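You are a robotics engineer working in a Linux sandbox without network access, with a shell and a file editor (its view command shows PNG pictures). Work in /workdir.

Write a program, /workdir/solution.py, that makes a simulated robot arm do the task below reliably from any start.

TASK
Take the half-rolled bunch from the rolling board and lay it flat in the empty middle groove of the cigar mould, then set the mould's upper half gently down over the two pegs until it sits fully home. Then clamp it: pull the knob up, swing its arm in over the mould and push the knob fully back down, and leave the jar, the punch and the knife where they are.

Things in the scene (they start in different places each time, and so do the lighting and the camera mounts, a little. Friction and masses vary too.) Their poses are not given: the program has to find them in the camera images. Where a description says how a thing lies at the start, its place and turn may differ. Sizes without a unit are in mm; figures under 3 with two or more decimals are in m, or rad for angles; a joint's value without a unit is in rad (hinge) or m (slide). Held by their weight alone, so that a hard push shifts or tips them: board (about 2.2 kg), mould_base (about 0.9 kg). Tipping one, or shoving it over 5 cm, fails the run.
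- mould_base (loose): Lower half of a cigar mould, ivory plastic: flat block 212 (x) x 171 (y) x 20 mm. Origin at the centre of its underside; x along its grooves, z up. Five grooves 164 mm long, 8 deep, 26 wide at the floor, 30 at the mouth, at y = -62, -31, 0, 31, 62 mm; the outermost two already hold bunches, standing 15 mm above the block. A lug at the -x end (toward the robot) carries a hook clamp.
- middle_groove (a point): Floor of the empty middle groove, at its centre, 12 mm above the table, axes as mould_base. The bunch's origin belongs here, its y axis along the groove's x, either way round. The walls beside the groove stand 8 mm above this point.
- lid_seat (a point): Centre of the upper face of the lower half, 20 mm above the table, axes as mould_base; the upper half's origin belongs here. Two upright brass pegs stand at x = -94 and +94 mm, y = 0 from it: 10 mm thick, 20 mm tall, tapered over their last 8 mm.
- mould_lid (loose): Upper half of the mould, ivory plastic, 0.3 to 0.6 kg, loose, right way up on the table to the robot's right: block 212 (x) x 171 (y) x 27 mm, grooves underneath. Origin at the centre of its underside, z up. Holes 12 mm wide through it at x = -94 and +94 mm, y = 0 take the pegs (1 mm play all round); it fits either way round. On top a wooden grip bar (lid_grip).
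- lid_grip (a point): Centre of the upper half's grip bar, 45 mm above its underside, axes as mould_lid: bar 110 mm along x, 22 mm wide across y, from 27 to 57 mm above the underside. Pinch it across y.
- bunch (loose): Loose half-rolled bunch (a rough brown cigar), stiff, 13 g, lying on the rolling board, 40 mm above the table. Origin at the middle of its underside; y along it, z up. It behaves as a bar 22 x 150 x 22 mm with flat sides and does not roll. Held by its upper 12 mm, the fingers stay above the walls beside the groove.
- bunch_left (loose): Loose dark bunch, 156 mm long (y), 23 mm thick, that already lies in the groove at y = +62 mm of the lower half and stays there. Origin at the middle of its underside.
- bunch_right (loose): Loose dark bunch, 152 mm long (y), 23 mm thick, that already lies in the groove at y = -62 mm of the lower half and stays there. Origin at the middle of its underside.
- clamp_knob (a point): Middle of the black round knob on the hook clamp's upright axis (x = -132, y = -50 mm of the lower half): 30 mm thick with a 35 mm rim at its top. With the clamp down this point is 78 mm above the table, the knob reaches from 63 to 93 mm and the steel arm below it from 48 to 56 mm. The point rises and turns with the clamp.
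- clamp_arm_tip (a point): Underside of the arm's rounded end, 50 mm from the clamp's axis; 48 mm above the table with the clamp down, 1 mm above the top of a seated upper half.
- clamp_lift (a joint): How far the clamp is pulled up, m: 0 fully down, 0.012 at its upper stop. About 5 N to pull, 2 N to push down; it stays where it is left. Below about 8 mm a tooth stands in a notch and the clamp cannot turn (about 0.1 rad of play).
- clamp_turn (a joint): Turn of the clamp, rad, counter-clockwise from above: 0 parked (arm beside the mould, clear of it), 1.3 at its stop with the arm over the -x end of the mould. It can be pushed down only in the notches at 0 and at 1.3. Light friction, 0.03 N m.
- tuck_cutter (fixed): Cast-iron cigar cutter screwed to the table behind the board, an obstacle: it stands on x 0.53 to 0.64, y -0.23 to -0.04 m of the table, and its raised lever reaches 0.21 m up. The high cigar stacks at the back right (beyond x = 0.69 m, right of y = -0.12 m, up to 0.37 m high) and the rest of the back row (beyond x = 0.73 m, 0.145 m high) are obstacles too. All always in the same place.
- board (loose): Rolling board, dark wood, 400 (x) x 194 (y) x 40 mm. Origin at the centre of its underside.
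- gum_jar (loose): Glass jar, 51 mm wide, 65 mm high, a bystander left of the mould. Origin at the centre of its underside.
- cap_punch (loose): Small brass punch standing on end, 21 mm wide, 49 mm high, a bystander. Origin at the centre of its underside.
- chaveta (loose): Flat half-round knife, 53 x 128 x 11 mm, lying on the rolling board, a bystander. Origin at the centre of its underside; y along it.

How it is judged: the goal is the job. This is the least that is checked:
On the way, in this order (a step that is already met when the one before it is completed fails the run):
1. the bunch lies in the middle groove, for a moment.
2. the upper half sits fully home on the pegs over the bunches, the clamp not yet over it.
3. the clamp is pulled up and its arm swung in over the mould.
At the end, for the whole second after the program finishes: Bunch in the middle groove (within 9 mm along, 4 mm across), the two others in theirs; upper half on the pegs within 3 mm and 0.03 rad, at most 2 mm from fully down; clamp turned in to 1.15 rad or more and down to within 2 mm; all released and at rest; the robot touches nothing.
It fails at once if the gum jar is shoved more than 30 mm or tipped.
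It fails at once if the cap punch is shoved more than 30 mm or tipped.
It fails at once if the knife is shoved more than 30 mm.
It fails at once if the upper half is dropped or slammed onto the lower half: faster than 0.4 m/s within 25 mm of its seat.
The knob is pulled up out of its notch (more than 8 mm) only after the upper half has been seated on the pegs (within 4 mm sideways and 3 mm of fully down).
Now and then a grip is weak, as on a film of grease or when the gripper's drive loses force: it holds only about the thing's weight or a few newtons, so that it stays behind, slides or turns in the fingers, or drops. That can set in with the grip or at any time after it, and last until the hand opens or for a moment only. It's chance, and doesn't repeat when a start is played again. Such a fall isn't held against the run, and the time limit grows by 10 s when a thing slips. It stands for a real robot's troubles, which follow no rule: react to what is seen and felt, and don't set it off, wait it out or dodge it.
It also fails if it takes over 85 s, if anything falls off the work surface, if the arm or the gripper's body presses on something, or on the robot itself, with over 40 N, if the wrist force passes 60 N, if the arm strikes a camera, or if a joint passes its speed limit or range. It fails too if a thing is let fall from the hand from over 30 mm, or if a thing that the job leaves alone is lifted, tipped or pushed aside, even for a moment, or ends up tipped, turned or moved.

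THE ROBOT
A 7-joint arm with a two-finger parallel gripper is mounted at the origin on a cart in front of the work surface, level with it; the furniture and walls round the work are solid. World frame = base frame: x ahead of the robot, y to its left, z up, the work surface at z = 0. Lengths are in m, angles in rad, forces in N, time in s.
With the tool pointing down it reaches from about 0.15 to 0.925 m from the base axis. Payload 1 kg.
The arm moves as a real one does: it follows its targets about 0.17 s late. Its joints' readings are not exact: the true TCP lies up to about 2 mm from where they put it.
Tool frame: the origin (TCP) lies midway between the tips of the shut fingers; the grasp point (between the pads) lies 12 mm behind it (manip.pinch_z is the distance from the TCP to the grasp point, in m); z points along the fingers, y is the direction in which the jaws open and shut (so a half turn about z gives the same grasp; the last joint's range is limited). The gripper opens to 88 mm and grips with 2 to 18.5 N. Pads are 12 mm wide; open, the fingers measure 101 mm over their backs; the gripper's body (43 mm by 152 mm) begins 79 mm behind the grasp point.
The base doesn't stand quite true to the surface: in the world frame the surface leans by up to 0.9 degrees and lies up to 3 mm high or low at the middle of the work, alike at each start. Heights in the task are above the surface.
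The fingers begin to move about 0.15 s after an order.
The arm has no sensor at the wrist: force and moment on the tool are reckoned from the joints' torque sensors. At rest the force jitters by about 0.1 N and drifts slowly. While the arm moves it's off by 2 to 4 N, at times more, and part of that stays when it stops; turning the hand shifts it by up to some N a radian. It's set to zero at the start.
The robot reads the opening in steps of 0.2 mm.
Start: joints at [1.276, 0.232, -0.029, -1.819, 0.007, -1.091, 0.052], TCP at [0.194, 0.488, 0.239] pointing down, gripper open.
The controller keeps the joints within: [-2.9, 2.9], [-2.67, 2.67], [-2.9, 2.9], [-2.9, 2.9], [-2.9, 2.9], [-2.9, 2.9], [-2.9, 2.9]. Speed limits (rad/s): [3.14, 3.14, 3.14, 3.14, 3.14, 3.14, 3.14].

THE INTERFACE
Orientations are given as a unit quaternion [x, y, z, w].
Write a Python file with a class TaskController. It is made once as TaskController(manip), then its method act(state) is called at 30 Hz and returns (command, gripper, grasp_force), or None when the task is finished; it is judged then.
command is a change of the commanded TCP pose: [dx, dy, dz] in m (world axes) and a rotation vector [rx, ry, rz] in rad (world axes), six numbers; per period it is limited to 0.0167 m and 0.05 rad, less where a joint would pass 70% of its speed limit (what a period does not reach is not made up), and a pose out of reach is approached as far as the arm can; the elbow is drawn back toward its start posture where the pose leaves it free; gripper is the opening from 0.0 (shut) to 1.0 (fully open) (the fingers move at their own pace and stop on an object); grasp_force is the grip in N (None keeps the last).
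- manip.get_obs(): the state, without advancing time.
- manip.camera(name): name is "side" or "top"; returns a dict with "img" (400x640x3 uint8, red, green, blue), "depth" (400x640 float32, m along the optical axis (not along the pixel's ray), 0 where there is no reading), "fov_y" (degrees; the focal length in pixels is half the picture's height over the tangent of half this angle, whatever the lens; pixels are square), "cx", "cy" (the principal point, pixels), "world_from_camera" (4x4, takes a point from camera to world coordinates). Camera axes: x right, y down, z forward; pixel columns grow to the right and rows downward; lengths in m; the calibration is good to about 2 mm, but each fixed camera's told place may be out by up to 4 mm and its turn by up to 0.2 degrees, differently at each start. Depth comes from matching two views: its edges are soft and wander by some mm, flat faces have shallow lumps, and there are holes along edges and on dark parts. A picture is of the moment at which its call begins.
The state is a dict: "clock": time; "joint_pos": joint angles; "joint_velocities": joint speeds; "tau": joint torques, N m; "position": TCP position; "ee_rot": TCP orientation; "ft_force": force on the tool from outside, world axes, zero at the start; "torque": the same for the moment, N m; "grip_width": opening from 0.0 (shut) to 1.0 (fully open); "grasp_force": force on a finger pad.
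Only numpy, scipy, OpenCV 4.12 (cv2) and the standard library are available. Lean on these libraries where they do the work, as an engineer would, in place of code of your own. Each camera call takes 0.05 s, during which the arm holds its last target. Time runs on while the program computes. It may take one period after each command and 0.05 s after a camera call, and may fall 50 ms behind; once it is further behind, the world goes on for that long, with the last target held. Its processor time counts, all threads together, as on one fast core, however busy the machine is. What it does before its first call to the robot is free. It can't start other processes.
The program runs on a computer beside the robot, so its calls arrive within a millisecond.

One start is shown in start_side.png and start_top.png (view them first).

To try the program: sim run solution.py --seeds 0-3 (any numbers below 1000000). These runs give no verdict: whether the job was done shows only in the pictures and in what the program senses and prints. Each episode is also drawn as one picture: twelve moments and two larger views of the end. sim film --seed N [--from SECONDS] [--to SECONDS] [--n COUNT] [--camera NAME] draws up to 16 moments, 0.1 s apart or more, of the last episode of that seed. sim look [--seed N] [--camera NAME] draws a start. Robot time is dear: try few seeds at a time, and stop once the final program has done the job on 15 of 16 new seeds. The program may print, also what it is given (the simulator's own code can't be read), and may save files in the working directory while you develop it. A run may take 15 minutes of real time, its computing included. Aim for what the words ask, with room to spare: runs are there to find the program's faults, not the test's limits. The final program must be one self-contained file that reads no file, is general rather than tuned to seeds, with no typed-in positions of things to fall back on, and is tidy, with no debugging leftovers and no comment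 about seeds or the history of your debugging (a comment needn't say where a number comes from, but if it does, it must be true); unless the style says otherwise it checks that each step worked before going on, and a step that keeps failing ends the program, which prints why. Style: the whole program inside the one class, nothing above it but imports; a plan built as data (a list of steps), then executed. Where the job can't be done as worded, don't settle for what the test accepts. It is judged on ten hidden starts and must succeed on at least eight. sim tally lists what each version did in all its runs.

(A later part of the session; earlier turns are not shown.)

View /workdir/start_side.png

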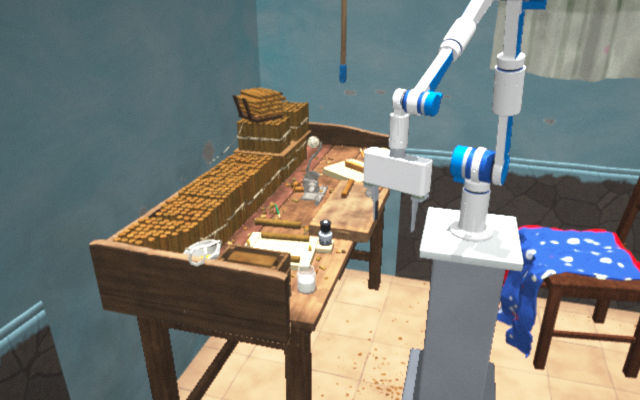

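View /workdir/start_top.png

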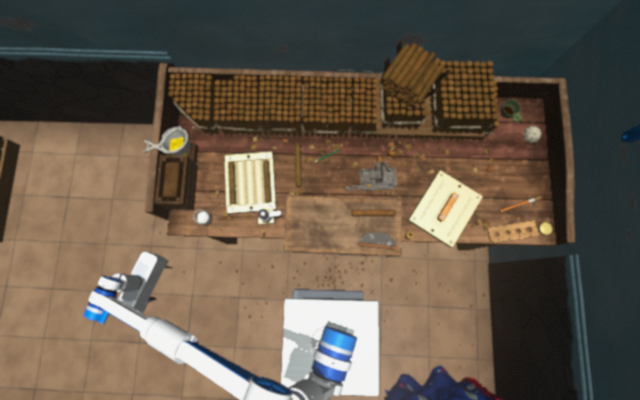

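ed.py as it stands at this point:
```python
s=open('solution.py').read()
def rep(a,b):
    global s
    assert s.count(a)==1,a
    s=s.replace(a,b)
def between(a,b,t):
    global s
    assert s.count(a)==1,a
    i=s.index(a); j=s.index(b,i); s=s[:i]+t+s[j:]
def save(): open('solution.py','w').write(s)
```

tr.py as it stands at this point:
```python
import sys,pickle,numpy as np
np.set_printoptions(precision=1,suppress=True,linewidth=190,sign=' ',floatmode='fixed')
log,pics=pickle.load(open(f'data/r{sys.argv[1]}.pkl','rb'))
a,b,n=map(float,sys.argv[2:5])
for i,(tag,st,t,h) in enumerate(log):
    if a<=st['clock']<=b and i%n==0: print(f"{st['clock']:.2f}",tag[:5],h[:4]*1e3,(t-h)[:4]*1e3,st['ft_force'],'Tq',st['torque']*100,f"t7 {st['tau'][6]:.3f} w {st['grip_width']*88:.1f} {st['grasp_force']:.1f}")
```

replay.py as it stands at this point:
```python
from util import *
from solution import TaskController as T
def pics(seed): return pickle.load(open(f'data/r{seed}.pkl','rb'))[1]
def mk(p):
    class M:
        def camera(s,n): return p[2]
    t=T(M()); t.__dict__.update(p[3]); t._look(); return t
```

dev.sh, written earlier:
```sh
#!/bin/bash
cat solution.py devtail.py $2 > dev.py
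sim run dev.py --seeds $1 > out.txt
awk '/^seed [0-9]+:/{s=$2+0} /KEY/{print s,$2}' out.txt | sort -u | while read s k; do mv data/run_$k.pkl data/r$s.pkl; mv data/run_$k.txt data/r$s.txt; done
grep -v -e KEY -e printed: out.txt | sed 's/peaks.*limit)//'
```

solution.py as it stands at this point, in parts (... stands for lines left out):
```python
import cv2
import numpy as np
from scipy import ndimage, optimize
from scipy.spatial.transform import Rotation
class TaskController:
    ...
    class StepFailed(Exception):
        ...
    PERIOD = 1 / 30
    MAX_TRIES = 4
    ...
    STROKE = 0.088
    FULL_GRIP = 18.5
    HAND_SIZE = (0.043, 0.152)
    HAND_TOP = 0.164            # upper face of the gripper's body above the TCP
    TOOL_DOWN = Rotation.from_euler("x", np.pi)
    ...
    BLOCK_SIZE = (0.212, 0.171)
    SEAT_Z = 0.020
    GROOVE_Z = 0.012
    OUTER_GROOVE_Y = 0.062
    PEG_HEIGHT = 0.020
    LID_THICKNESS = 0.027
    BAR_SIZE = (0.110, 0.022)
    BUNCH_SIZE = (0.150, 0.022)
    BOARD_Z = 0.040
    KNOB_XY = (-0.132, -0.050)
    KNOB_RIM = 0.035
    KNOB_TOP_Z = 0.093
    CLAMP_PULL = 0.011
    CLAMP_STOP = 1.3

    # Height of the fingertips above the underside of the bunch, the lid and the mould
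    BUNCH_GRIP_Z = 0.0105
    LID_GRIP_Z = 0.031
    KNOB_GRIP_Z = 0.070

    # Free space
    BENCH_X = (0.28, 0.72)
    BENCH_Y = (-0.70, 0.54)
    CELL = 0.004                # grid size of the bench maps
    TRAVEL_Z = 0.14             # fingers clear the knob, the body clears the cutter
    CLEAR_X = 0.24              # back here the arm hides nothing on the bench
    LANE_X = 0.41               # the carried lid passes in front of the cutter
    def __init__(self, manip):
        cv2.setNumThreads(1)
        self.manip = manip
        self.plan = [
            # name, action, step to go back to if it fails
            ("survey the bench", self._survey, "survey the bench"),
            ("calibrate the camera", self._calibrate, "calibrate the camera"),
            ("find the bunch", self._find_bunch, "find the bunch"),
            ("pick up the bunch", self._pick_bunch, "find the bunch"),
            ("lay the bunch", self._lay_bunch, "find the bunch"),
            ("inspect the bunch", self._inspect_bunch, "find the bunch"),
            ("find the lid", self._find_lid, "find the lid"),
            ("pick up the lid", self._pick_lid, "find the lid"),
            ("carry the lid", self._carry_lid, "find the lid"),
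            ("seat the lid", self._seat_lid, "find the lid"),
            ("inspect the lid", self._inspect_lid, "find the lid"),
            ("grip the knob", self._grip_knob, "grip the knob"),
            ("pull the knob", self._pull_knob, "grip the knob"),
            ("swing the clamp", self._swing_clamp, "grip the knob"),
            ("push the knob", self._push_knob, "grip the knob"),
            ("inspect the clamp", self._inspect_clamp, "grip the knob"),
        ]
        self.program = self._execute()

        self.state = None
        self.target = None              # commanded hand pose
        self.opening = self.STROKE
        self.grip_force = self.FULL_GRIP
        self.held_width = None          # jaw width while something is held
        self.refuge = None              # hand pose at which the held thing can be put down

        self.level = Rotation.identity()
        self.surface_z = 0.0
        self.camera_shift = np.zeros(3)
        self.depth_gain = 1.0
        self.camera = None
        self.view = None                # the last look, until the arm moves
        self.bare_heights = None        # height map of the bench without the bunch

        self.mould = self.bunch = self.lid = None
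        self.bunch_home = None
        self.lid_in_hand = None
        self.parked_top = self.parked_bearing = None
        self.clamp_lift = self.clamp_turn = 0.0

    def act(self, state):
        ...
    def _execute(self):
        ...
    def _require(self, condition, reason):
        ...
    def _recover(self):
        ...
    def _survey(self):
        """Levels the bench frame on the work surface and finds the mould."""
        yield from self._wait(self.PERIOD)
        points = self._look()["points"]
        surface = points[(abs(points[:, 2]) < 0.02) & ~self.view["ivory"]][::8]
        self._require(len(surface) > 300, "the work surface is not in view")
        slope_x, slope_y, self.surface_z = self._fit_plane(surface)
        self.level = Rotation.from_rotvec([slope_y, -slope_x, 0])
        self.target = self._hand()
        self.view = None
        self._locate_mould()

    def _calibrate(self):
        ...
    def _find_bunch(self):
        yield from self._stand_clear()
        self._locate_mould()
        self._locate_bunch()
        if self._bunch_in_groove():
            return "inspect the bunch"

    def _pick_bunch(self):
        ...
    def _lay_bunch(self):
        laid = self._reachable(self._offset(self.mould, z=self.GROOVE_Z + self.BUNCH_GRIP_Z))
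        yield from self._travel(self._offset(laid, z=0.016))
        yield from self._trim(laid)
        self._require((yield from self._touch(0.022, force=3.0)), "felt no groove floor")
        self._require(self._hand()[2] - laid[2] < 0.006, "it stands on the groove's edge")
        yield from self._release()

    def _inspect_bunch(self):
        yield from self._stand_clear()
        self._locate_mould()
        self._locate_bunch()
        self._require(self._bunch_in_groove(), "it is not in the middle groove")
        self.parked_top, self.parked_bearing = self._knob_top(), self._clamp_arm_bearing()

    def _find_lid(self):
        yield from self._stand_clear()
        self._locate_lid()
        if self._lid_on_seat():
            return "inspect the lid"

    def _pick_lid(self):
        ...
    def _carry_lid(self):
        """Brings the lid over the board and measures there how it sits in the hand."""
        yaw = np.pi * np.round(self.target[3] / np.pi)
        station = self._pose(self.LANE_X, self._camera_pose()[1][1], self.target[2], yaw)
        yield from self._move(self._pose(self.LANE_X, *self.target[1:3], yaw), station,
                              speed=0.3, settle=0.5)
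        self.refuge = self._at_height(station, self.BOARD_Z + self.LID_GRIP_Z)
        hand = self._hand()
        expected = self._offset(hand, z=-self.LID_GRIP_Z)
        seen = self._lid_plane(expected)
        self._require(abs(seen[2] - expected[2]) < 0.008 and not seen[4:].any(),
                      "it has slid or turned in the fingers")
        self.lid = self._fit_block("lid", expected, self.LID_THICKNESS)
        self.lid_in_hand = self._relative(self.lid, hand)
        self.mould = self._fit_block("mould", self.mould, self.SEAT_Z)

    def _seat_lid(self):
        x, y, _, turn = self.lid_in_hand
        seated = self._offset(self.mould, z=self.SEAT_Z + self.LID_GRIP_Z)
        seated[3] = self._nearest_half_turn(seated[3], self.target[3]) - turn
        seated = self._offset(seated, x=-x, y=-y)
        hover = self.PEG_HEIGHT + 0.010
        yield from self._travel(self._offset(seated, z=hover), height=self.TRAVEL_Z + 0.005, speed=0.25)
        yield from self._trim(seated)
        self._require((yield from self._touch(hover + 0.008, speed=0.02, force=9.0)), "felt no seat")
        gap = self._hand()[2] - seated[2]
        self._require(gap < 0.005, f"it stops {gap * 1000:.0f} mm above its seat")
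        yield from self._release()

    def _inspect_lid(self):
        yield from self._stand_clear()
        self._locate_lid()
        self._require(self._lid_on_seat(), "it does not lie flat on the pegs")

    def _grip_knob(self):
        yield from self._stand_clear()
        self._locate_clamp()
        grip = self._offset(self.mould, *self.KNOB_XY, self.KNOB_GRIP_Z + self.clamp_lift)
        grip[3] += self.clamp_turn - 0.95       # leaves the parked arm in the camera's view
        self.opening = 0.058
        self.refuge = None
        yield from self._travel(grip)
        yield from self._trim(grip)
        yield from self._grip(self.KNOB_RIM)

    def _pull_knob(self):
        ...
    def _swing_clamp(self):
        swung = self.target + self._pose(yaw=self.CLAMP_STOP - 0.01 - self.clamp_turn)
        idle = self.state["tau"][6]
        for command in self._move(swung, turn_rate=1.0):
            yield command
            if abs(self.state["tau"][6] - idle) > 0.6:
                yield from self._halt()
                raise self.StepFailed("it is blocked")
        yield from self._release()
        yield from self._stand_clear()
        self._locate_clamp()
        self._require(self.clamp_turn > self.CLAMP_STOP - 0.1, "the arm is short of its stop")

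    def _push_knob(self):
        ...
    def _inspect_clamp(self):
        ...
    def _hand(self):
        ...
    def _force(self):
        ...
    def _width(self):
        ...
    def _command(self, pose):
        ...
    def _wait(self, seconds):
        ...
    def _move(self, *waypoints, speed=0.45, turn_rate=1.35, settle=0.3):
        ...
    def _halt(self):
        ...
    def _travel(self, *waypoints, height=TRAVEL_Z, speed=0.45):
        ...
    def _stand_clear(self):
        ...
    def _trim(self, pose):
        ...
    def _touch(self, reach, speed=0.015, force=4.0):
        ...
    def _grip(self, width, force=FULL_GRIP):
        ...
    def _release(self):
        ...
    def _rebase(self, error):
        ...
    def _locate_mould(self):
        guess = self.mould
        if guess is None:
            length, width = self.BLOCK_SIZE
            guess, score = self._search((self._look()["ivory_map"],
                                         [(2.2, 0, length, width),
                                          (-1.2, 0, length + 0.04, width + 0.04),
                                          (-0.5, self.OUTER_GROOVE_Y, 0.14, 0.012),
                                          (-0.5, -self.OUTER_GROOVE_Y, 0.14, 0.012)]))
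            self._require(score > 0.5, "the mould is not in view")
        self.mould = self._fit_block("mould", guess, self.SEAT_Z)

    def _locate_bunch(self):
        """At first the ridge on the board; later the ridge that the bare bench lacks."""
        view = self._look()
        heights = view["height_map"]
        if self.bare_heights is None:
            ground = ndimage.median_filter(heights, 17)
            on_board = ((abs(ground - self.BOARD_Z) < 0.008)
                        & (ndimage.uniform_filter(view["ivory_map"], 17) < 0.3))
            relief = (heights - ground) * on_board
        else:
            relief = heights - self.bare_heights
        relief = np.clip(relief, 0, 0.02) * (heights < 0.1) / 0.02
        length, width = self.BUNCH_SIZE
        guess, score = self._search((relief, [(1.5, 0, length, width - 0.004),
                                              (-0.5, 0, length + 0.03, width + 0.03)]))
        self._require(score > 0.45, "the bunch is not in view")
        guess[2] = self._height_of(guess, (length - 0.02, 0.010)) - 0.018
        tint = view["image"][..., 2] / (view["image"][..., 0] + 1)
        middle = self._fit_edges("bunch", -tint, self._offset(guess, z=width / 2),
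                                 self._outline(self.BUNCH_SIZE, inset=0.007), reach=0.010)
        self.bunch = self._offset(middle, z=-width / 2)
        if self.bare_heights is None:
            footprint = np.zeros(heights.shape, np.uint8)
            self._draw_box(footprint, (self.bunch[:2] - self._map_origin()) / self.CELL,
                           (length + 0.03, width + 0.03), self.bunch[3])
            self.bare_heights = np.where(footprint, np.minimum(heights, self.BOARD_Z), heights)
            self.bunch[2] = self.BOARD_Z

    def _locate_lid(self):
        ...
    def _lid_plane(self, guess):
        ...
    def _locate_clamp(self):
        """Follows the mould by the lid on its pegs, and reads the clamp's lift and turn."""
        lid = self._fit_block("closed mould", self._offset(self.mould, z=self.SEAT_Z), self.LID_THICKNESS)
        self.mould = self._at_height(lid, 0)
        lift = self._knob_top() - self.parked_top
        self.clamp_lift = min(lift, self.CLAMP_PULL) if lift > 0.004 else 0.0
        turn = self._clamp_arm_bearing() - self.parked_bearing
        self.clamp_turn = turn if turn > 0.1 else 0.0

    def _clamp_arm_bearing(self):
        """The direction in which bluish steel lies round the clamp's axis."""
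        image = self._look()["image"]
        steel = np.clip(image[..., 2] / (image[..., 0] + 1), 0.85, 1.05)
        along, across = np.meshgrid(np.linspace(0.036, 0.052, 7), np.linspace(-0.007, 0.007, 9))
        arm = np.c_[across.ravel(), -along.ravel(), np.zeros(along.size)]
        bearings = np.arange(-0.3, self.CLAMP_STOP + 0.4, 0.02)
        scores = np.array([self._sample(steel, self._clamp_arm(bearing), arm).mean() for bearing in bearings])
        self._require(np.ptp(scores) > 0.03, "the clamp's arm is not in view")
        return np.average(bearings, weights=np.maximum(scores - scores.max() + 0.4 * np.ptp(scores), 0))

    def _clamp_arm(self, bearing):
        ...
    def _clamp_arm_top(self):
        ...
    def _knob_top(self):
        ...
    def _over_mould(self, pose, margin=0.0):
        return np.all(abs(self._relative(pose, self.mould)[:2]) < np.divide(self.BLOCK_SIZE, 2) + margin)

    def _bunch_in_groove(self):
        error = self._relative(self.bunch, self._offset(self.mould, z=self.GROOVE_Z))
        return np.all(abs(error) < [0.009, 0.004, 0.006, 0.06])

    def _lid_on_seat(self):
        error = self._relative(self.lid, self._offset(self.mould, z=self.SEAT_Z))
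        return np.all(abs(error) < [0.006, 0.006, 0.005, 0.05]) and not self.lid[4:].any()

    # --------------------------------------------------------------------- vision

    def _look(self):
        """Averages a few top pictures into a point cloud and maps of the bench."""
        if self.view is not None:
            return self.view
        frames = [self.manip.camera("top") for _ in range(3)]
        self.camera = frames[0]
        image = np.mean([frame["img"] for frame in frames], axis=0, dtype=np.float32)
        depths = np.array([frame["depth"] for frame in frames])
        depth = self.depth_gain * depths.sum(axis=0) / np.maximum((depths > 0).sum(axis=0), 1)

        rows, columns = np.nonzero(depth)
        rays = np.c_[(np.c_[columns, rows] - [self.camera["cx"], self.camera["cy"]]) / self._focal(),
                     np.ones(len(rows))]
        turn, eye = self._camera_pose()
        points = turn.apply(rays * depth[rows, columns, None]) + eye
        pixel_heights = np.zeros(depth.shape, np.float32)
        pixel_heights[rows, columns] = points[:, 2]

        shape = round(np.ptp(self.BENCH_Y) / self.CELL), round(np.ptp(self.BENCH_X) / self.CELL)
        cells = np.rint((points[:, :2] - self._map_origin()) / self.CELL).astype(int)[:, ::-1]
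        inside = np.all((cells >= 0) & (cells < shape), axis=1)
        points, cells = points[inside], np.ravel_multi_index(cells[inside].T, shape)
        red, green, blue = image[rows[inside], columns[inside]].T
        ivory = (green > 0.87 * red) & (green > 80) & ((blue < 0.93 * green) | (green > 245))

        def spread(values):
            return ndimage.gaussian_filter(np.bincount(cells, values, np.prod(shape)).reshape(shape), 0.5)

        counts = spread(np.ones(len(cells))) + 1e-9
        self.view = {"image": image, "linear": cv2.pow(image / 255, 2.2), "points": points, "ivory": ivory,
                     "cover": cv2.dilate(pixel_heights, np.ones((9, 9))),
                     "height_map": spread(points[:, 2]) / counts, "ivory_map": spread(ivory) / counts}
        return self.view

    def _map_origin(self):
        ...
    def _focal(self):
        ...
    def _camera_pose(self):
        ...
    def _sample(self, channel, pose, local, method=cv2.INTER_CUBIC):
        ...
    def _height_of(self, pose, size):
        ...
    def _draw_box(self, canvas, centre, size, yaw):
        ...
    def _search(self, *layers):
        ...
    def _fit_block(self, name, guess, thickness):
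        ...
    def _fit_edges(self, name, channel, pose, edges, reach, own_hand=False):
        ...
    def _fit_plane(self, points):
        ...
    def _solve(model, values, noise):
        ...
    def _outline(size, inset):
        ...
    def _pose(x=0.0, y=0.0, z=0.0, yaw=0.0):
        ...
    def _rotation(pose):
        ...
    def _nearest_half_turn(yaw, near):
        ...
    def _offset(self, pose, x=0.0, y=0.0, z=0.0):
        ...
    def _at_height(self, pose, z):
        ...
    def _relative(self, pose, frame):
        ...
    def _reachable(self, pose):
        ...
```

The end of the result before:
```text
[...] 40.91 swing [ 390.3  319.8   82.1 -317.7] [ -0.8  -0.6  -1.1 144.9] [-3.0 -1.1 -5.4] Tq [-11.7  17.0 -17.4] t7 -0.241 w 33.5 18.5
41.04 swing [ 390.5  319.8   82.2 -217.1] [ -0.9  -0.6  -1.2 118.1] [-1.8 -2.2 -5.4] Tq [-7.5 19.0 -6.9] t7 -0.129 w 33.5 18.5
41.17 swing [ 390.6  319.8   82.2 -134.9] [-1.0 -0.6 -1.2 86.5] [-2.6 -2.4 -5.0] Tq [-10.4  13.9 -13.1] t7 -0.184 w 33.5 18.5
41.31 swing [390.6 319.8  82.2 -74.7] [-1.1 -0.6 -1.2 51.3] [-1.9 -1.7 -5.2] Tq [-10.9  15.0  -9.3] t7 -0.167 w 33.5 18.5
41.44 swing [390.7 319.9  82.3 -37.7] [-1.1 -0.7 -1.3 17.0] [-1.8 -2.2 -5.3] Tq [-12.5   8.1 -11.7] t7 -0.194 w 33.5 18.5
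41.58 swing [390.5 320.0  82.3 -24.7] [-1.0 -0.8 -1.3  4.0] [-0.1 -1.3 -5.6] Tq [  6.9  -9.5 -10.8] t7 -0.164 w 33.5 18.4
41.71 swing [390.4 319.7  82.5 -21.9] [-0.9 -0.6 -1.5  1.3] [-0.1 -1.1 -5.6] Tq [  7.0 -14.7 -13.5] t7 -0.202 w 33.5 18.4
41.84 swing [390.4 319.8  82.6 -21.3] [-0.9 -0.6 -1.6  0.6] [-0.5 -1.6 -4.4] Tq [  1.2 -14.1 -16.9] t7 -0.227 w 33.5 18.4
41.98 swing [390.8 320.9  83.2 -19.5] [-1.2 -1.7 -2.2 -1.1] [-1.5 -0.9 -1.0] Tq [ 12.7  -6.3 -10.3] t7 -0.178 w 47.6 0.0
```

```bash
cd /workdir; python3 - <<'E'
from ed import *
rep("BUNCH_GRIP_Z = 0.0105","BUNCH_GRIP_Z = 0.0115")
between('''        self._require((yield from self._touch(0.022, force=3.0))''',"    def _inspect_bunch",'''        yield from self._touch(self._hand()[2] - laid[2] + 0.002, force=3.0)
        self._require(self._hand()[2] - laid[2] < 0.016, "something is in the groove")
        # The opening fingers have to pass over the groove's walls
        yield from self._move(self._at_height(self.target, max(self._hand()[2], laid[2]) + 0.0005), settle=0.1)
        yield from self._release()

''')
rep("yield from self._travel(self._offset(laid, z=0.016))","yield from self._travel(self._offset(laid, z=0.018))")
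rep("self._camera_pose()[1][1], self.target[2], yaw)","self._camera_pose()[1][1] + 0.025, self.target[2], yaw)")
rep('''        self.mould = self._fit_block("mould", self.mould, self.SEAT_Z)
''','''        self._locate_mould()
        self._require(self._grooves_filled(), "a bunch has left its groove")
''')
between('''        hover = self.PEG_HEIGHT''',"    def _grip_knob",'''        hover = self.PEG_HEIGHT + 0.014
        yield from self._travel(self._offset(seated, z=hover), height=self.TRAVEL_Z + 0.005, speed=0.25)
        yield from self._trim(seated)
        yield from self._touch(hover + 0.006, speed=0.02, force=9.0)
        if self._hand()[2] - seated[2] > 0.003:     # the lid is held up, or has slid in the fingers
            seen = self._lid_plane(self.mould)
            self._require(seen[2] - self.SEAT_Z < 0.004 and not seen[4:].any(), "it stops above its seat")
        self.seating_hand = self._hand()
        yield from self._release()

    def _inspect_lid(self):
        yield from self._stand_clear()
        self._locate_lid()
        hand, self.seating_hand = self.seating_hand, None
        self._require(self._lid_on_seat(), "it does not lie flat on the pegs")
        if hand is not None:    # the jaws had centred the bar: an offset seen across it is the camera's
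            self.camera_shift -= self._rotation(hand).apply([0, self._relative(self.lid, hand)[1], 0])
            self.view = None

''')
rep("        self.lid_in_hand = None\n","        self.lid_in_hand = self.seating_hand = None\n")
rep("        swung = self.target + self._pose(yaw=self.CLAMP_STOP - 0.01 - self.clamp_turn)\n",
'''        """Turns the knob, easing off the pull so that the mould's full weight holds it in place."""
        eased = self._offset(self.target, z=-0.001)
        swung = eased + self._pose(yaw=self.CLAMP_STOP - 0.01 - self.clamp_turn)
''')
rep("self._move(swung, turn","self._move(eased, swung, turn")
between("        guess = self.mould\n","    def _locate_bunch",'''        length, width = self.BLOCK_SIZE
        guess, score = self._search((self._look()["ivory_map"],
                                     [(2.2, 0, length, width),
                                      (-1.2, 0, length + 0.04, width + 0.04),
                                      (-0.5, self.OUTER_GROOVE_Y, 0.14, 0.012),
                                      (-0.5, -self.OUTER_GROOVE_Y, 0.14, 0.012)]))
        self._require(score > 0.5, "the mould is not in view")
        self.mould = self._fit_block("mould", guess, self.SEAT_Z)

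''')
between('''        lid = self._fit_block("closed mould"''',"        lift = self._knob_top()",'''        self._locate_lid()
        self.mould = self._pose(*self.lid[:2], yaw=self._nearest_half_turn(self.lid[3], self.mould[3]))
''')
rep("[0.009, 0.004, 0.006, 0.06]","[0.007, 0.004, 0.004, 0.06]")
rep("    def _lid_on_seat",'''    def _grooves_filled(self):
        """Whether the middle groove and both outer ones look brown from end to end."""
        x, y = np.meshgrid(np.linspace(-0.06, 0.06, 25), np.array([-1, 0, 1]) * self.OUTER_GROOVE_Y)
        blueness = self._sample(self._look()["blueness"], self.mould, np.dstack([x, y, np.full_like(x, 0.026)]))
        return (blueness < 0.6).mean(axis=1).min() > 0.8

    def _lid_on_seat''')
rep('''        tint = view["image"][..., 2] / (view["image"][..., 0] + 1)\n''',"")
rep('-tint,','-view["blueness"],')
rep('''        image = self._look()["image"]
        steel = np.clip(image[..., 2] / (image[..., 0] + 1), 0.85, 1.05)''','''        steel = np.clip(self._look()["blueness"], 0.85, 1.05)''')
rep('''{"image": image, "linear": cv2.pow(image / 255, 2.2), "points": points, "ivory": ivory,
                     "cover"''','''{"linear": cv2.pow(image / 255, 2.2), "blueness": image[..., 2] / (image[..., 0] + 1),
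                     "points": points, "ivory": ivory, "cover"''')
save()
E
cat > summ.py <<'E'
import sys,re,pickle,numpy as np
for s in sys.argv[1:]:
    tag='';o=[]
    for l in open(f'data/r{s}.txt'):
        l=re.sub(r'\s+',' ',l.strip()).replace('[ ','[')
        t,r=l.split(' ',1)
        if r.startswith('=='): tag=r[3:]; continue
        if r.startswith('FAIL'): o.append(f'**{t} {r}**')
        elif r.startswith('fit hand'): o.append('cal '+r.split('moved ')[1])
        elif r.startswith('touch'): o.append(tag.split()[0]+':'+r.split()[1][0]+r.split()[2])
        elif r.startswith('clamp'): o.append(r)
        elif r.startswith('plane') and tag[:4] in('carr','seat','insp'): o.append(r)
        elif r.startswith('height') and tag[:4]=='pull': o.append('h'+r.split()[1])
        elif r.startswith('fit lid') and tag[:4]=='carr': o.append('inhand '+r.split('moved ')[1])
        elif 'inmould' in r and tag in('inspect the bunch','inspect the lid','swing the clamp'): o.append(tag[:4]+'-'+r.split()[1]+r.split('inmould ')[1])
    txt=' | '.join(o)
    txt=re.sub(r'(h[\d.na]+ \| ){5}',lambda m:'arm %.0f | '%np.nanmax([float(x) for x in re.findall(r'h([\d.na]+)',m[0])]),txt)
    print(s,txt,'\n')
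E
time ./dev.sh 2-9; python3 summ.py 2 3 4 5 6 7 8 9
```

```text
seed 2: ran (51.8 s, 1.78 s of it while the program computed)
  : {'wrist_N': 13.43, 'joint_speed': 0.58}
    17.9 s: could not inspect the bunch: the bunch's outline is hidden
    Done: the bunch is in the mould, the lid seated and the clamp closed.
seed 3: ran (51.98 s, 1.28 s of it while the program computed)
  : {'wrist_N': 14.29, 'joint_speed': 0.48}
    Done: the bunch is in the mould, the lid seated and the clamp closed.
seed 4: ran (51.68 s, 1.41 s of it while the program computed)
  : {'wrist_N': 12.99, 'joint_speed': 0.57}
    Done: the bunch is in the mould, the lid seated and the clamp closed.
seed 5: ran (56.15 s, 1.88 s of it while the program computed)
  : {'wrist_N': 12.14, 'joint_speed': 0.57}
    16.4 s: could not inspect the bunch: the bunch's outline is hidden
    39.9 s: could not pull the knob: the arm stayed down
    Done: the bunch is in the mould, the lid seated and the clamp closed.
seed 6: ran (56.01 s, 1.54 s of it while the program computed)
  : {'wrist_N': 13.9, 'joint_speed': 0.6}
    41.0 s: could not swing the clamp: it is blocked
    Done: the bunch is in the mould, the lid seated and the clamp closed.
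seed 7: ran (49.96 s, 1.36 s of it while the program computed)
  : {'wrist_N': 15.4, 'joint_speed': 0.66}
    Done: the bunch is in the mould, the lid seated and the clamp closed.
seed 8: ran (22.52 s, 1.07 s of it while the program computed)
  : {'wrist_N': 15.16, 'joint_speed': 0.59}
    17.4 s: could not inspect the bunch: the bunch's outline is hidden
    18.2 s: could not find the bunch: the bunch's outline is hidden
    18.9 s: could not find the bunch: the bunch's outline is hidden
    19.7 s: could not find the bunch: the bunch's outline is hidden
    20.5 s: could not find the bunch: the bunch's outline is hidden
    Stopped after 4 tries to find the bunch: the bunch's outline is hidden
seed 9: ran (52.0 s, 1.33 s of it while the program computed)
  : {'wrist_N': 13.19, 'joint_speed': 0.54}
    Done: the bunch is in the mould, the lid seated and the clamp closed.
seed 2 drawn, picture: /workdir/pics/film_20_2.png
seed 3 drawn, picture: /workdir/pics/film_20_3.png
seed 4 drawn, picture: /workdir/pics/film_20_4.png
seed 5 drawn, picture: /workdir/pics/film_20_5.png
seed 6 drawn, picture: /workdir/pics/film_20_6.png
seed 7 drawn, picture: /workdir/pics/film_20_7.png
seed 8 drawn, picture: /workdir/pics/film_20_8.png
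seed 9 drawn, picture: /workdir/pics/film_20_9.png
8 run
2 cal [4.7 0.3 -0. 0. ] | pick:T41.7 | lay:T24.1 | insp-mould[0. -0. 20. -0.] | **17.9 FAIL the bunch's outline is hidden** | insp-mould[0. 0. 20. 0.] | insp-bunch[1.5 2. 23.3 0.8] | pick:T27.8 | plane [8.9 10.9 116.9] | inhand [-0.2 1.4 0. 1.4] | seat:T51.6 | plane [0.4 3.7 46.8] | insp-lid[-0.5 0.9 46.8 1.7] | clamp 0.0 0.00 | arm 50 | arm 59 | swin-lid[0.9 0.7 46.6 -8.7] | clamp 11.0 1.27 | push:T92.4 | plane [10.8 0.5 46.8] | clamp 0.0 1.28 

3 cal [1.3 -1.3 -0. 0. ] | pick:T37.4 | lay:T25.1 | insp-mould[0. 0. 20. 0.2] | insp-bunch[-0.8 -0.4 24.6 4.5] | pick:T26.3 | plane [2.7 17.7 117.4] | inhand [-0.1 -1.2 0. 0.1] | seat:T52.5 | plane [-0.3 0.9 46.6] | insp-lid[0.3 1.2 46.6 2. ] | clamp 0.0 0.00 | arm 57 | arm 66 | swin-lid[1.1 0.9 46.5 -6.3] | clamp 9.5 1.28 | push:T93.5 | plane [10.9 -0. 46.4] | clamp 0.0 1.28 

4 cal [-3.7 1.2 0. 0. ] | pick:T45.6 | lay:T24.4 | insp-mould[-0.1 -0. 20. -0.3] | insp-bunch[0.8 -0.3 24.1 -0.9] | pick:T27.7 | plane [-3.5 15.1 116.3] | inhand [1.6 0.4 -0. 0.1] | seat:T51.8 | plane [-2.2 -0.2 46.8] | insp-lid[0.6 -0.5 46.8 -1.2] | clamp 0.0 0.00 | arm 52 | arm 65 | swin-lid[0.5 0.3 47.1 2.1] | clamp 11.0 1.29 | push:T92.9 | plane [-1. 1.6 47. ] | clamp 0.0 1.29 

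5 cal [0.1 0.8 0. 0. ] | pick:T46.1 | lay:T24.3 | insp-mould[-0.1 -0. 20. -0.6] | **16.4 FAIL the bunch's outline is hidden** | insp-mould[0. 0. 20. 0.] | insp-bunch[0.2 -0.6 22.6 -4.2] | pick:T27.5 | plane [15.2 12.8 116.5] | inhand [1.7 -1.2 0. 1.6] | seat:T51.7 | plane [-14. 0.6 46.3] | insp-lid[0.4 1. 46.3 0.1] | clamp 0.0 0.00 | arm 56 | arm 62 | **39.9 FAIL the arm stayed down** | clamp 11.0 0.00 | arm 64 | arm 63 | swin-lid[0.1 0.1 46. -1. ] | clamp 10.5 1.29 | push:T92.6 | plane [-8.7 0.6 46.1] | clamp 0.0 1.29 

6 cal [2.1 -0.5 0. 0. ] | pick:T41.1 | lay:T24.5 | insp-mould[-0.1 -0. 20. -0.3] | insp-bunch[-0.1 -0.4 25.1 1.4] | pick:T26.7 | plane [21. 17.3 117. ] | inhand [0.1 -0.2 0. 4.4] | seat:T51.9 | plane [-11.1 -6.4 46.4] | insp-lid[0.2 1.1 46.4 1.1] | clamp 0.0 0.00 | arm 54 | arm 64 | clamp 10.3 0.66 | arm 88 | swin-lid[-0. -0.1 46.6 1. ] | clamp 11.0 1.29 | push:T93.2 | plane [-4.9 -6.1 46.5] | clamp 0.0 1.29 

7 cal [1.4 1.4 -0. 0. ] | pick:T41.3 | lay:T23.8 | insp-mould[-0. 0. 20. 0.1] | insp-bunch[-1.6 0.2 26.1 10.1] | pick:T27.7 | plane [11.7 5.4 117.3] | inhand [-0.2 -0.2 -0. 2.8] | seat:T51.0 | plane [5.8 2. 47. ] | insp-lid[-0.2 0.8 47. 1.1] | clamp 0.0 0.00 | arm 51 | arm 62 | swin-lid[0.8 0.6 47.2 -2.1] | clamp 10.3 1.29 | push:T92.5 | plane [-0.6 1. 47.3] | clamp 0.0 1.29 

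8 cal [0.5 -0.8 -0. 0. ] | pick:T38.9 | lay:T26.1 | insp-mould[-0. 0. 20. 0.9] | **17.4 FAIL the bunch's outline is hidden** | **18.2 FAIL the bunch's outline is hidden** | **18.9 FAIL the bunch's outline is hidden** | **19.7 FAIL the bunch's outline is hidden** | **20.5 FAIL the bunch's outline is hidden** 

9 cal [6.1 2.4 -0. 0. ] | pick:T42.0 | lay:T25.0 | insp-mould[-0.1 -0. 20. -0.2] | insp-bunch[1.6 1.6 24.1 -3.1] | pick:T27.8 | plane [4.1 9.2 115.7] | inhand [0.9 -0.8 -0. 1.6] | seat:T52.2 | plane [-4.6 -8.6 47.2] | insp-lid[0.8 0.7 47.2 -0.5] | clamp 0.0 0.00 | arm 51 | arm 58 | swin-lid[2.1 0.9 47.2 -0.3] | clamp 11.0 1.27 | push:T93.2 | plane [-3.4 -10.6 47.2] | clamp 0.0 1.27 


real	3m50.508s
user	0m0.070s
sys	0m0.011s
```

```bash
cd /workdir; grep -A5 'inspect the bunch' data/r8.txt; python3 tr.py 6 39.3 41.3 2; cat > e6.py <<'E'
from replay import *
tl=[]
for s in (2,5,8,3):
    p=[p for p in pics(s) if p[0]=='inspect the bunch'][0]; t=mk(p)
    h=t.view['height_map']
    for m in (t.bare_heights/.1,h/.1,(h-t.bare_heights)/.04+.5):
        tl.append(cv2.resize(cv2.applyColorMap((m.T[::-1,::-1]*255).clip(0,255).astype('u1'),cv2.COLORMAP_TURBO),None,fx=2,fy=2,interpolation=0))
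cv2.imwrite('a.png',np.vstack([np.hstack(tl[i:i+3]) for i in (0,3,6,9)]))
for s in range(0,10):
    log=pickle.load(open(f'data/r{s}.pkl','rb'))[0]
    x=np.array([l[1]['tau'][6] for l in log if l[0][:5]=='swing' and l[1]['grasp_force']>5])
    if len(x): print(s,(x-x[0]).min().round(2),(x-x[0]).max().round(2))
E
python3 e6.py
```

View /workdir/a.png

```text
15.4 == inspect the bunch
17.4   search 0.90
17.4   fit mould [591.  330.5  20.   70.8   0.    0. ] moved [ -5.1  -1.1   0.  -16.4] inmould [-0.   0.  20.   0.9]
17.4   search 1.13
17.4   height -297.2
17.4 FAIL the bunch's outline is hidden
39.33 pull  [  407.8   308.8    81.0 -1122.7] [ 0.9  0.4 -0.0 -0.1] [-1.9 -4.9 -5.0] Tq [-74.1  21.4  89.1] t7 0.959 w 33.7 18.5
39.40 pull  [  407.8   308.8    81.1 -1122.7] [ 0.9  0.4 -0.1 -0.0] [-2.1 -5.0 -5.2] Tq [-77.2  24.9  87.6] t7 0.965 w 33.7 18.5
39.47 swing [  407.8   309.0    81.2 -1122.8] [ 0.8  0.2 -0.4  0.1] [-2.6 -5.0 -4.9] Tq [-76.2  35.6  86.7] t7 0.935 w 33.7 18.5
39.68 swing [  408.0   309.1    81.3 -1122.8] [ 0.7  0.1 -1.3  1.1] [-3.4 -5.3 -4.9] Tq [-81.9  50.5  90.1] t7 0.977 w 33.7 18.5
39.75 swing [  408.0   309.2    81.3 -1122.7] [ 0.7  0.0 -1.3  8.1] [-3.9 -5.5 -4.2] Tq [-85.8  62.5  89.6] t7 0.954 w 33.7 18.5
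39.82 swing [  408.3   309.4    81.3 -1122.3] [ 0.4 -0.2 -1.3 21.3] [-3.6 -5.5 -3.3] Tq [-87.6  59.0  86.5] t7 0.833 w 33.7 18.5
39.88 swing [  408.6   309.5    81.3 -1118.0] [ 0.1 -0.3 -1.3 37.1] [-3.8 -5.6 -1.5] Tq [-89.8  64.8  81.8] t7 0.762 w 33.7 18.5
39.95 swing [  408.9   309.8    81.3 -1108.3] [-0.2 -0.6 -1.3 53.7] [-3.7 -5.7 -2.3] Tq [-93.1  63.0  83.8] t7 0.772 w 33.7 18.5
40.02 swing [  409.4   310.1    81.3 -1092.8] [-0.7 -0.9 -1.3 70.5] [-3.1 -5.8 -3.7] Tq [-95.8  51.5  85.9] t7 0.794 w 33.7 18.5
40.08 swing [  409.8   310.4    81.3 -1071.6] [-1.1 -1.2 -1.3 87.2] [-2.9 -5.3 -3.1] Tq [-85.5  58.6  79.5] t7 0.716 w 33.7 18.5
40.15 swing [  409.8   310.4    81.3 -1044.7] [ -1.1  -1.2  -1.3 103.4] [-2.9 -5.4 -2.6] Tq [-87.1  62.2  77.4] t7 0.702 w 33.7 18.5
40.22 swing [  409.8   310.3    81.3 -1012.0] [ -1.1  -1.1  -1.3 118.6] [-3.1 -5.0 -2.9] Tq [-81.6  58.1  72.0] t7 0.665 w 33.7 18.5
40.28 swing [ 409.8  310.3   81.3 -973.8] [ -1.1  -1.1  -1.3 132.6] [-2.8 -4.4 -2.1] Tq [-73.1  66.9  59.2] t7 0.524 w 33.7 18.5
40.35 swing [ 409.7  310.3   81.3 -930.5] [ -1.1  -1.1  -1.3 145.3] [-3.4 -5.0 -2.8] Tq [-80.5  61.9  67.1] t7 0.589 w 33.7 18.5
40.42 swing [ 409.7  310.2   81.3 -882.5] [ -1.1  -1.0  -1.3 156.5] [-3.0 -4.7 -2.7] Tq [-79.1  56.4  61.3] t7 0.554 w 33.7 18.5
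40.48 swing [ 409.7  310.2   81.2 -830.4] [ -1.0  -1.0  -1.2 166.1] [-3.0 -5.0 -2.5] Tq [-81.6  57.9  62.6] t7 0.575 w 33.7 18.5
40.55 swing [ 409.7  310.2   81.2 -774.6] [ -1.0  -1.0  -1.2 174.0] [-2.4 -4.5 -2.4] Tq [-76.7  53.1  55.3] t7 0.479 w 33.7 18.5
40.62 swing [ 409.7  310.1   81.2 -715.8] [ -1.0  -0.9  -1.2 180.1] [-2.1 -4.2 -2.3] Tq [-73.7  46.2  51.6] t7 0.441 w 33.7 18.5
40.68 swing [ 409.7  310.1   81.2 -654.5] [ -1.0  -0.9  -1.2 184.3] [-1.8 -4.9 -2.4] Tq [-82.0  38.3  60.4] t7 0.542 w 33.7 18.5
40.75 swing [ 409.7  310.0   81.2 -591.4] [ -1.0  -0.8  -1.2 186.7] [-2.1 -5.1 -3.3] Tq [-83.3  29.6  64.5] t7 0.589 w 33.7 18.5
40.82 swing [ 409.8  310.1   81.2 -527.1] [ -1.1  -0.9  -1.2 187.0] [-1.3 -3.9 -4.3] Tq [-59.6   9.4  47.1] t7 0.398 w 33.7 18.5
40.88 swing [ 409.8  310.1   81.2 -462.4] [-0.6 -0.4 -0.6 44.9] [-1.7 -3.7 -4.0] Tq [-55.2  17.8  37.6] t7 0.308 w 33.7 18.5
40.95 swing [ 409.8  310.1   81.2 -417.0] [  0.1  -0.0  -0.0 -77.7] [-1.6 -4.8 -4.3] Tq [-75.5  24.3  51.1] t7 0.466 w 33.7 18.5
41.02 swing [ 409.8  310.3   81.3 -418.8] [  0.1  -0.2  -0.1 -76.0] [-0.2 -3.9 -5.3] Tq [-61.2  -0.6  56.9] t7 0.664 w 33.7 18.5
41.08 swing [ 409.9  310.4   81.9 -448.1] [ -0.0  -0.3  -0.7 -46.7] [-1.4 -4.1 -5.6] Tq [-64.9  15.3  58.8] t7 0.655 w 33.7 18.5
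41.15 swing [ 410.1  310.5   82.4 -470.3] [ -0.2  -0.5  -1.2 -24.5] [-1.3 -4.4 -1.7] Tq [-57.1   5.4  58.2] t7 0.643 w 34.4 0.3
41.22 swing [ 411.9  311.7   83.8 -482.8] [ -2.0  -1.6  -2.6 -12.0] [ 0.9 -4.3 -0.3] Tq [-62.3 -20.4  75.5] t7 0.830 w 42.6 0.0
41.28 swing [ 412.6  312.2   84.3 -489.2] [-2.7 -2.1 -3.1 -5.6] [ 0.8 -4.3 -0.4] Tq [-61.2 -18.4  73.3] t7 0.797 w 50.7 0.0
0 -0.25 0.02
1 -0.28 0.09
2 -0.29 0.0
3 -0.26 0.0
4 -0.23 0.04
5 -0.27 0.36
6 -0.74 0.07
7 -0.27 0.0
9 -0.29 0.02
```

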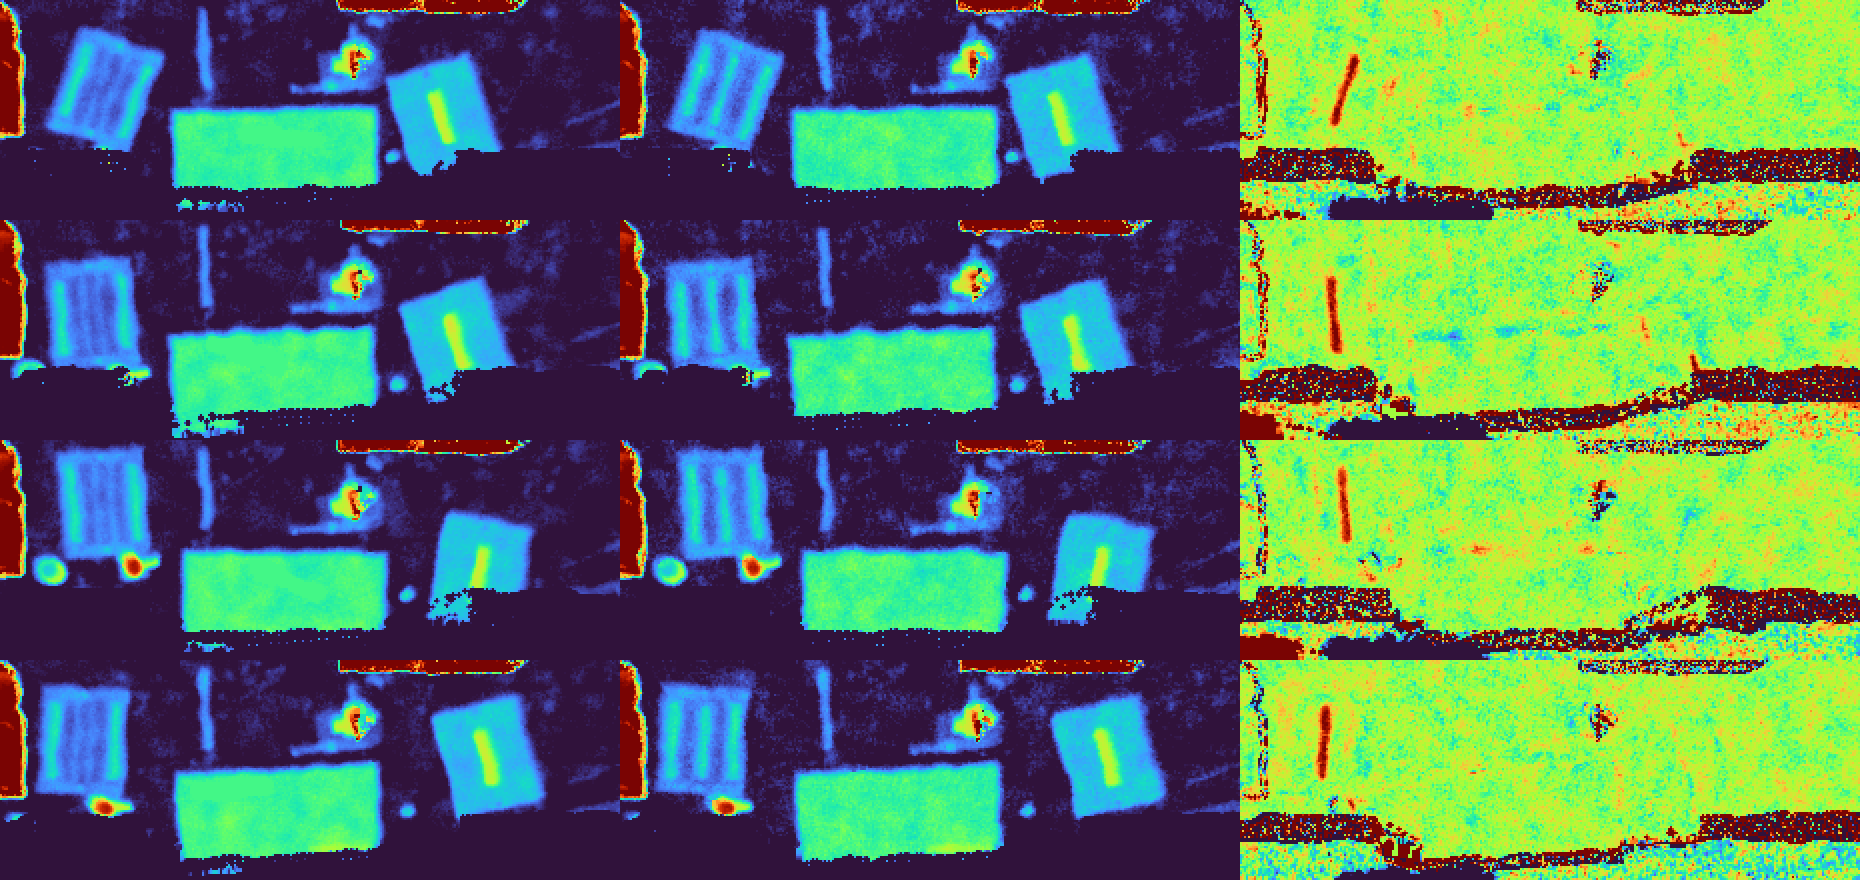

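```bash
cd /workdir; python3 - <<'E'
from ed import *
rep("(cells < shape), axis=1)\n","(cells < shape), axis=1) & (points[:, 2] > -0.025)\n")
rep("relief = np.clip(relief, 0, 0.02) * (heights < 0.1) / 0.02","relief = np.clip(relief / 0.02, 0, 1) * (ndimage.maximum_filter(heights, 7) < 0.11)")
save()
E
cat > x_side.py <<'E'

B2=TaskController
class TaskController(B2):
    def _clamp_arm_top(s):
        r=super()._clamp_arm_top(); p=s.pics[-1]; s.pics.append(('side',p[1],s.manip.camera('side'),p[3])); return r
E
./dev.sh 8,10,11,12 x_side.py; python3 summ.py 8 10 11 12
cat > e7.py <<'E'
from replay import *
tl=[]
for s in (8,10,11,12):
    for p in [p for p in pics(s) if p[0]=='side'][:2]:
        t=mk(p); k=t._offset(t.mould,*t.KNOB_XY); e=t._camera_pose()[1]-k[:3]; k[3]=np.arctan2(e[1],e[0])
        Z,Y=np.meshgrid(np.arange(.13,0,-.001),np.arange(-.05,.05,.001),indexing='ij'); L=np.dstack([0*Y+.015,Y,Z])
        im=np.dstack([t._sample(p[2]['img'][...,c].copy(),k,L) for c in (2,1,0)])
        im=cv2.resize(im,None,fx=4.5,fy=4.5)
        for z in (40,63,93): cv2.line(im,(205,int((130-z)*4.5)),(245,int((130-z)*4.5)),(0,0,255))
        tl.append(im)
cv2.imwrite('a.png',np.vstack([np.hstack(tl[i::2]) for i in (0,1)]))
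E
python3 e7.py
```

View /workdir/a.png

```text
seed 8: ran (51.93 s, 1.39 s of it while the program computed)
  : {'wrist_N': 15.14, 'joint_speed': 0.59}
    Done: the bunch is in the mould, the lid seated and the clamp closed.
seed 10: ran (49.44 s, 1.34 s of it while the program computed)
  : {'wrist_N': 13.22, 'joint_speed': 0.53}
    Done: the bunch is in the mould, the lid seated and the clamp closed.
seed 11: ran (52.43 s, 1.37 s of it while the program computed)
  : {'wrist_N': 12.12, 'joint_speed': 0.62}
    Done: the bunch is in the mould, the lid seated and the clamp closed.
seed 12: ran (51.68 s, 1.35 s of it while the program computed)
  : {'wrist_N': 13.02, 'joint_speed': 0.59}
    Done: the bunch is in the mould, the lid seated and the clamp closed.
seed 8 drawn, picture: /workdir/pics/film_24_8.png
seed 10 drawn, picture: /workdir/pics/film_24_10.png
seed 11 drawn, picture: /workdir/pics/film_24_11.png
seed 12 drawn, picture: /workdir/pics/film_24_12.png
4 run
8 cal [0.5 -0.8 0. 0. ] | pick:T38.9 | lay:T24.2 | insp-mould[-0.1 0. 20. 0.7] | insp-bunch[-0.9 0.5 25.2 -0.4] | pick:T27.6 | plane [-5.2 -6.4 117.1] | inhand [1.1 0.5 0. 3.3] | seat:T51.6 | plane [2.8 2.5 47.1] | insp-lid[0.5 0.7 47.1 -2. ] | clamp 0.0 0.00 | arm 53 | arm 60 | swin-lid[1.2 0.9 47.3 -2.7] | clamp 10.7 1.29 | push:T92.8 | plane [-8.3 0.9 47.3] | clamp 0.0 1.29 

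10 cal [1. 1.1 -0. 0. ] | pick:T43.7 | lay:T23.6 | insp-mould[-0. -0. 20. -0.4] | insp-bunch[-0.2 0.9 24. 4.5] | pick:T29.3 | plane [3.6 7.4 116.5] | inhand [0.7 0.2 -0. 3. ] | seat:T51.0 | plane [-2.8 0.3 46.7] | insp-lid[-0. 1.3 46.7 2. ] | clamp 0.0 0.00 | arm 50 | arm 61 | swin-lid[1. 0.6 46.4 -5.6] | clamp 10.5 1.26 | push:T91.9 | plane [-0.9 2.8 46.5] | clamp 0.0 1.26 

11 cal [-4.5 0.1 0. 0. ] | pick:T34.6 | lay:T24.8 | insp-mould[0.1 0. 20. 0.8] | insp-bunch[0.6 0.3 24.1 -1.4] | pick:T27.6 | plane [27.1 9.4 117.6] | inhand [0.4 -0.3 0. 2.7] | seat:T52.1 | plane [-8.4 10.5 46.7] | insp-lid[-0.3 0.4 46.7 -1.2] | clamp 0.0 0.00 | arm 52 | arm 65 | swin-lid[0.6 0.2 46.8 -3.1] | clamp 11.0 1.27 | push:T92.9 | plane [-10.3 5.3 46.9] | clamp 0.0 1.26 

12 cal [0.7 3. 0. 0. ] | pick:T39.0 | lay:T24.2 | insp-mould[0. -0. 20. 0.1] | insp-bunch[2.4 0.3 24.4 -5.5] | pick:T27.8 | plane [-2.9 10.6 115.6] | inhand [1.2 -0.4 0. 2.9] | seat:T51.5 | plane [4.3 11. 45.9] | insp-lid[0.9 1.1 45.9 0.3] | clamp 0.0 0.00 | arm 52 | arm 63 | swin-lid[2. 1.2 45.7 -3.7] | clamp 11.0 1.28 | push:T92.7 | plane [7. 14.9 46. ] | clamp 0.0 1.28
```

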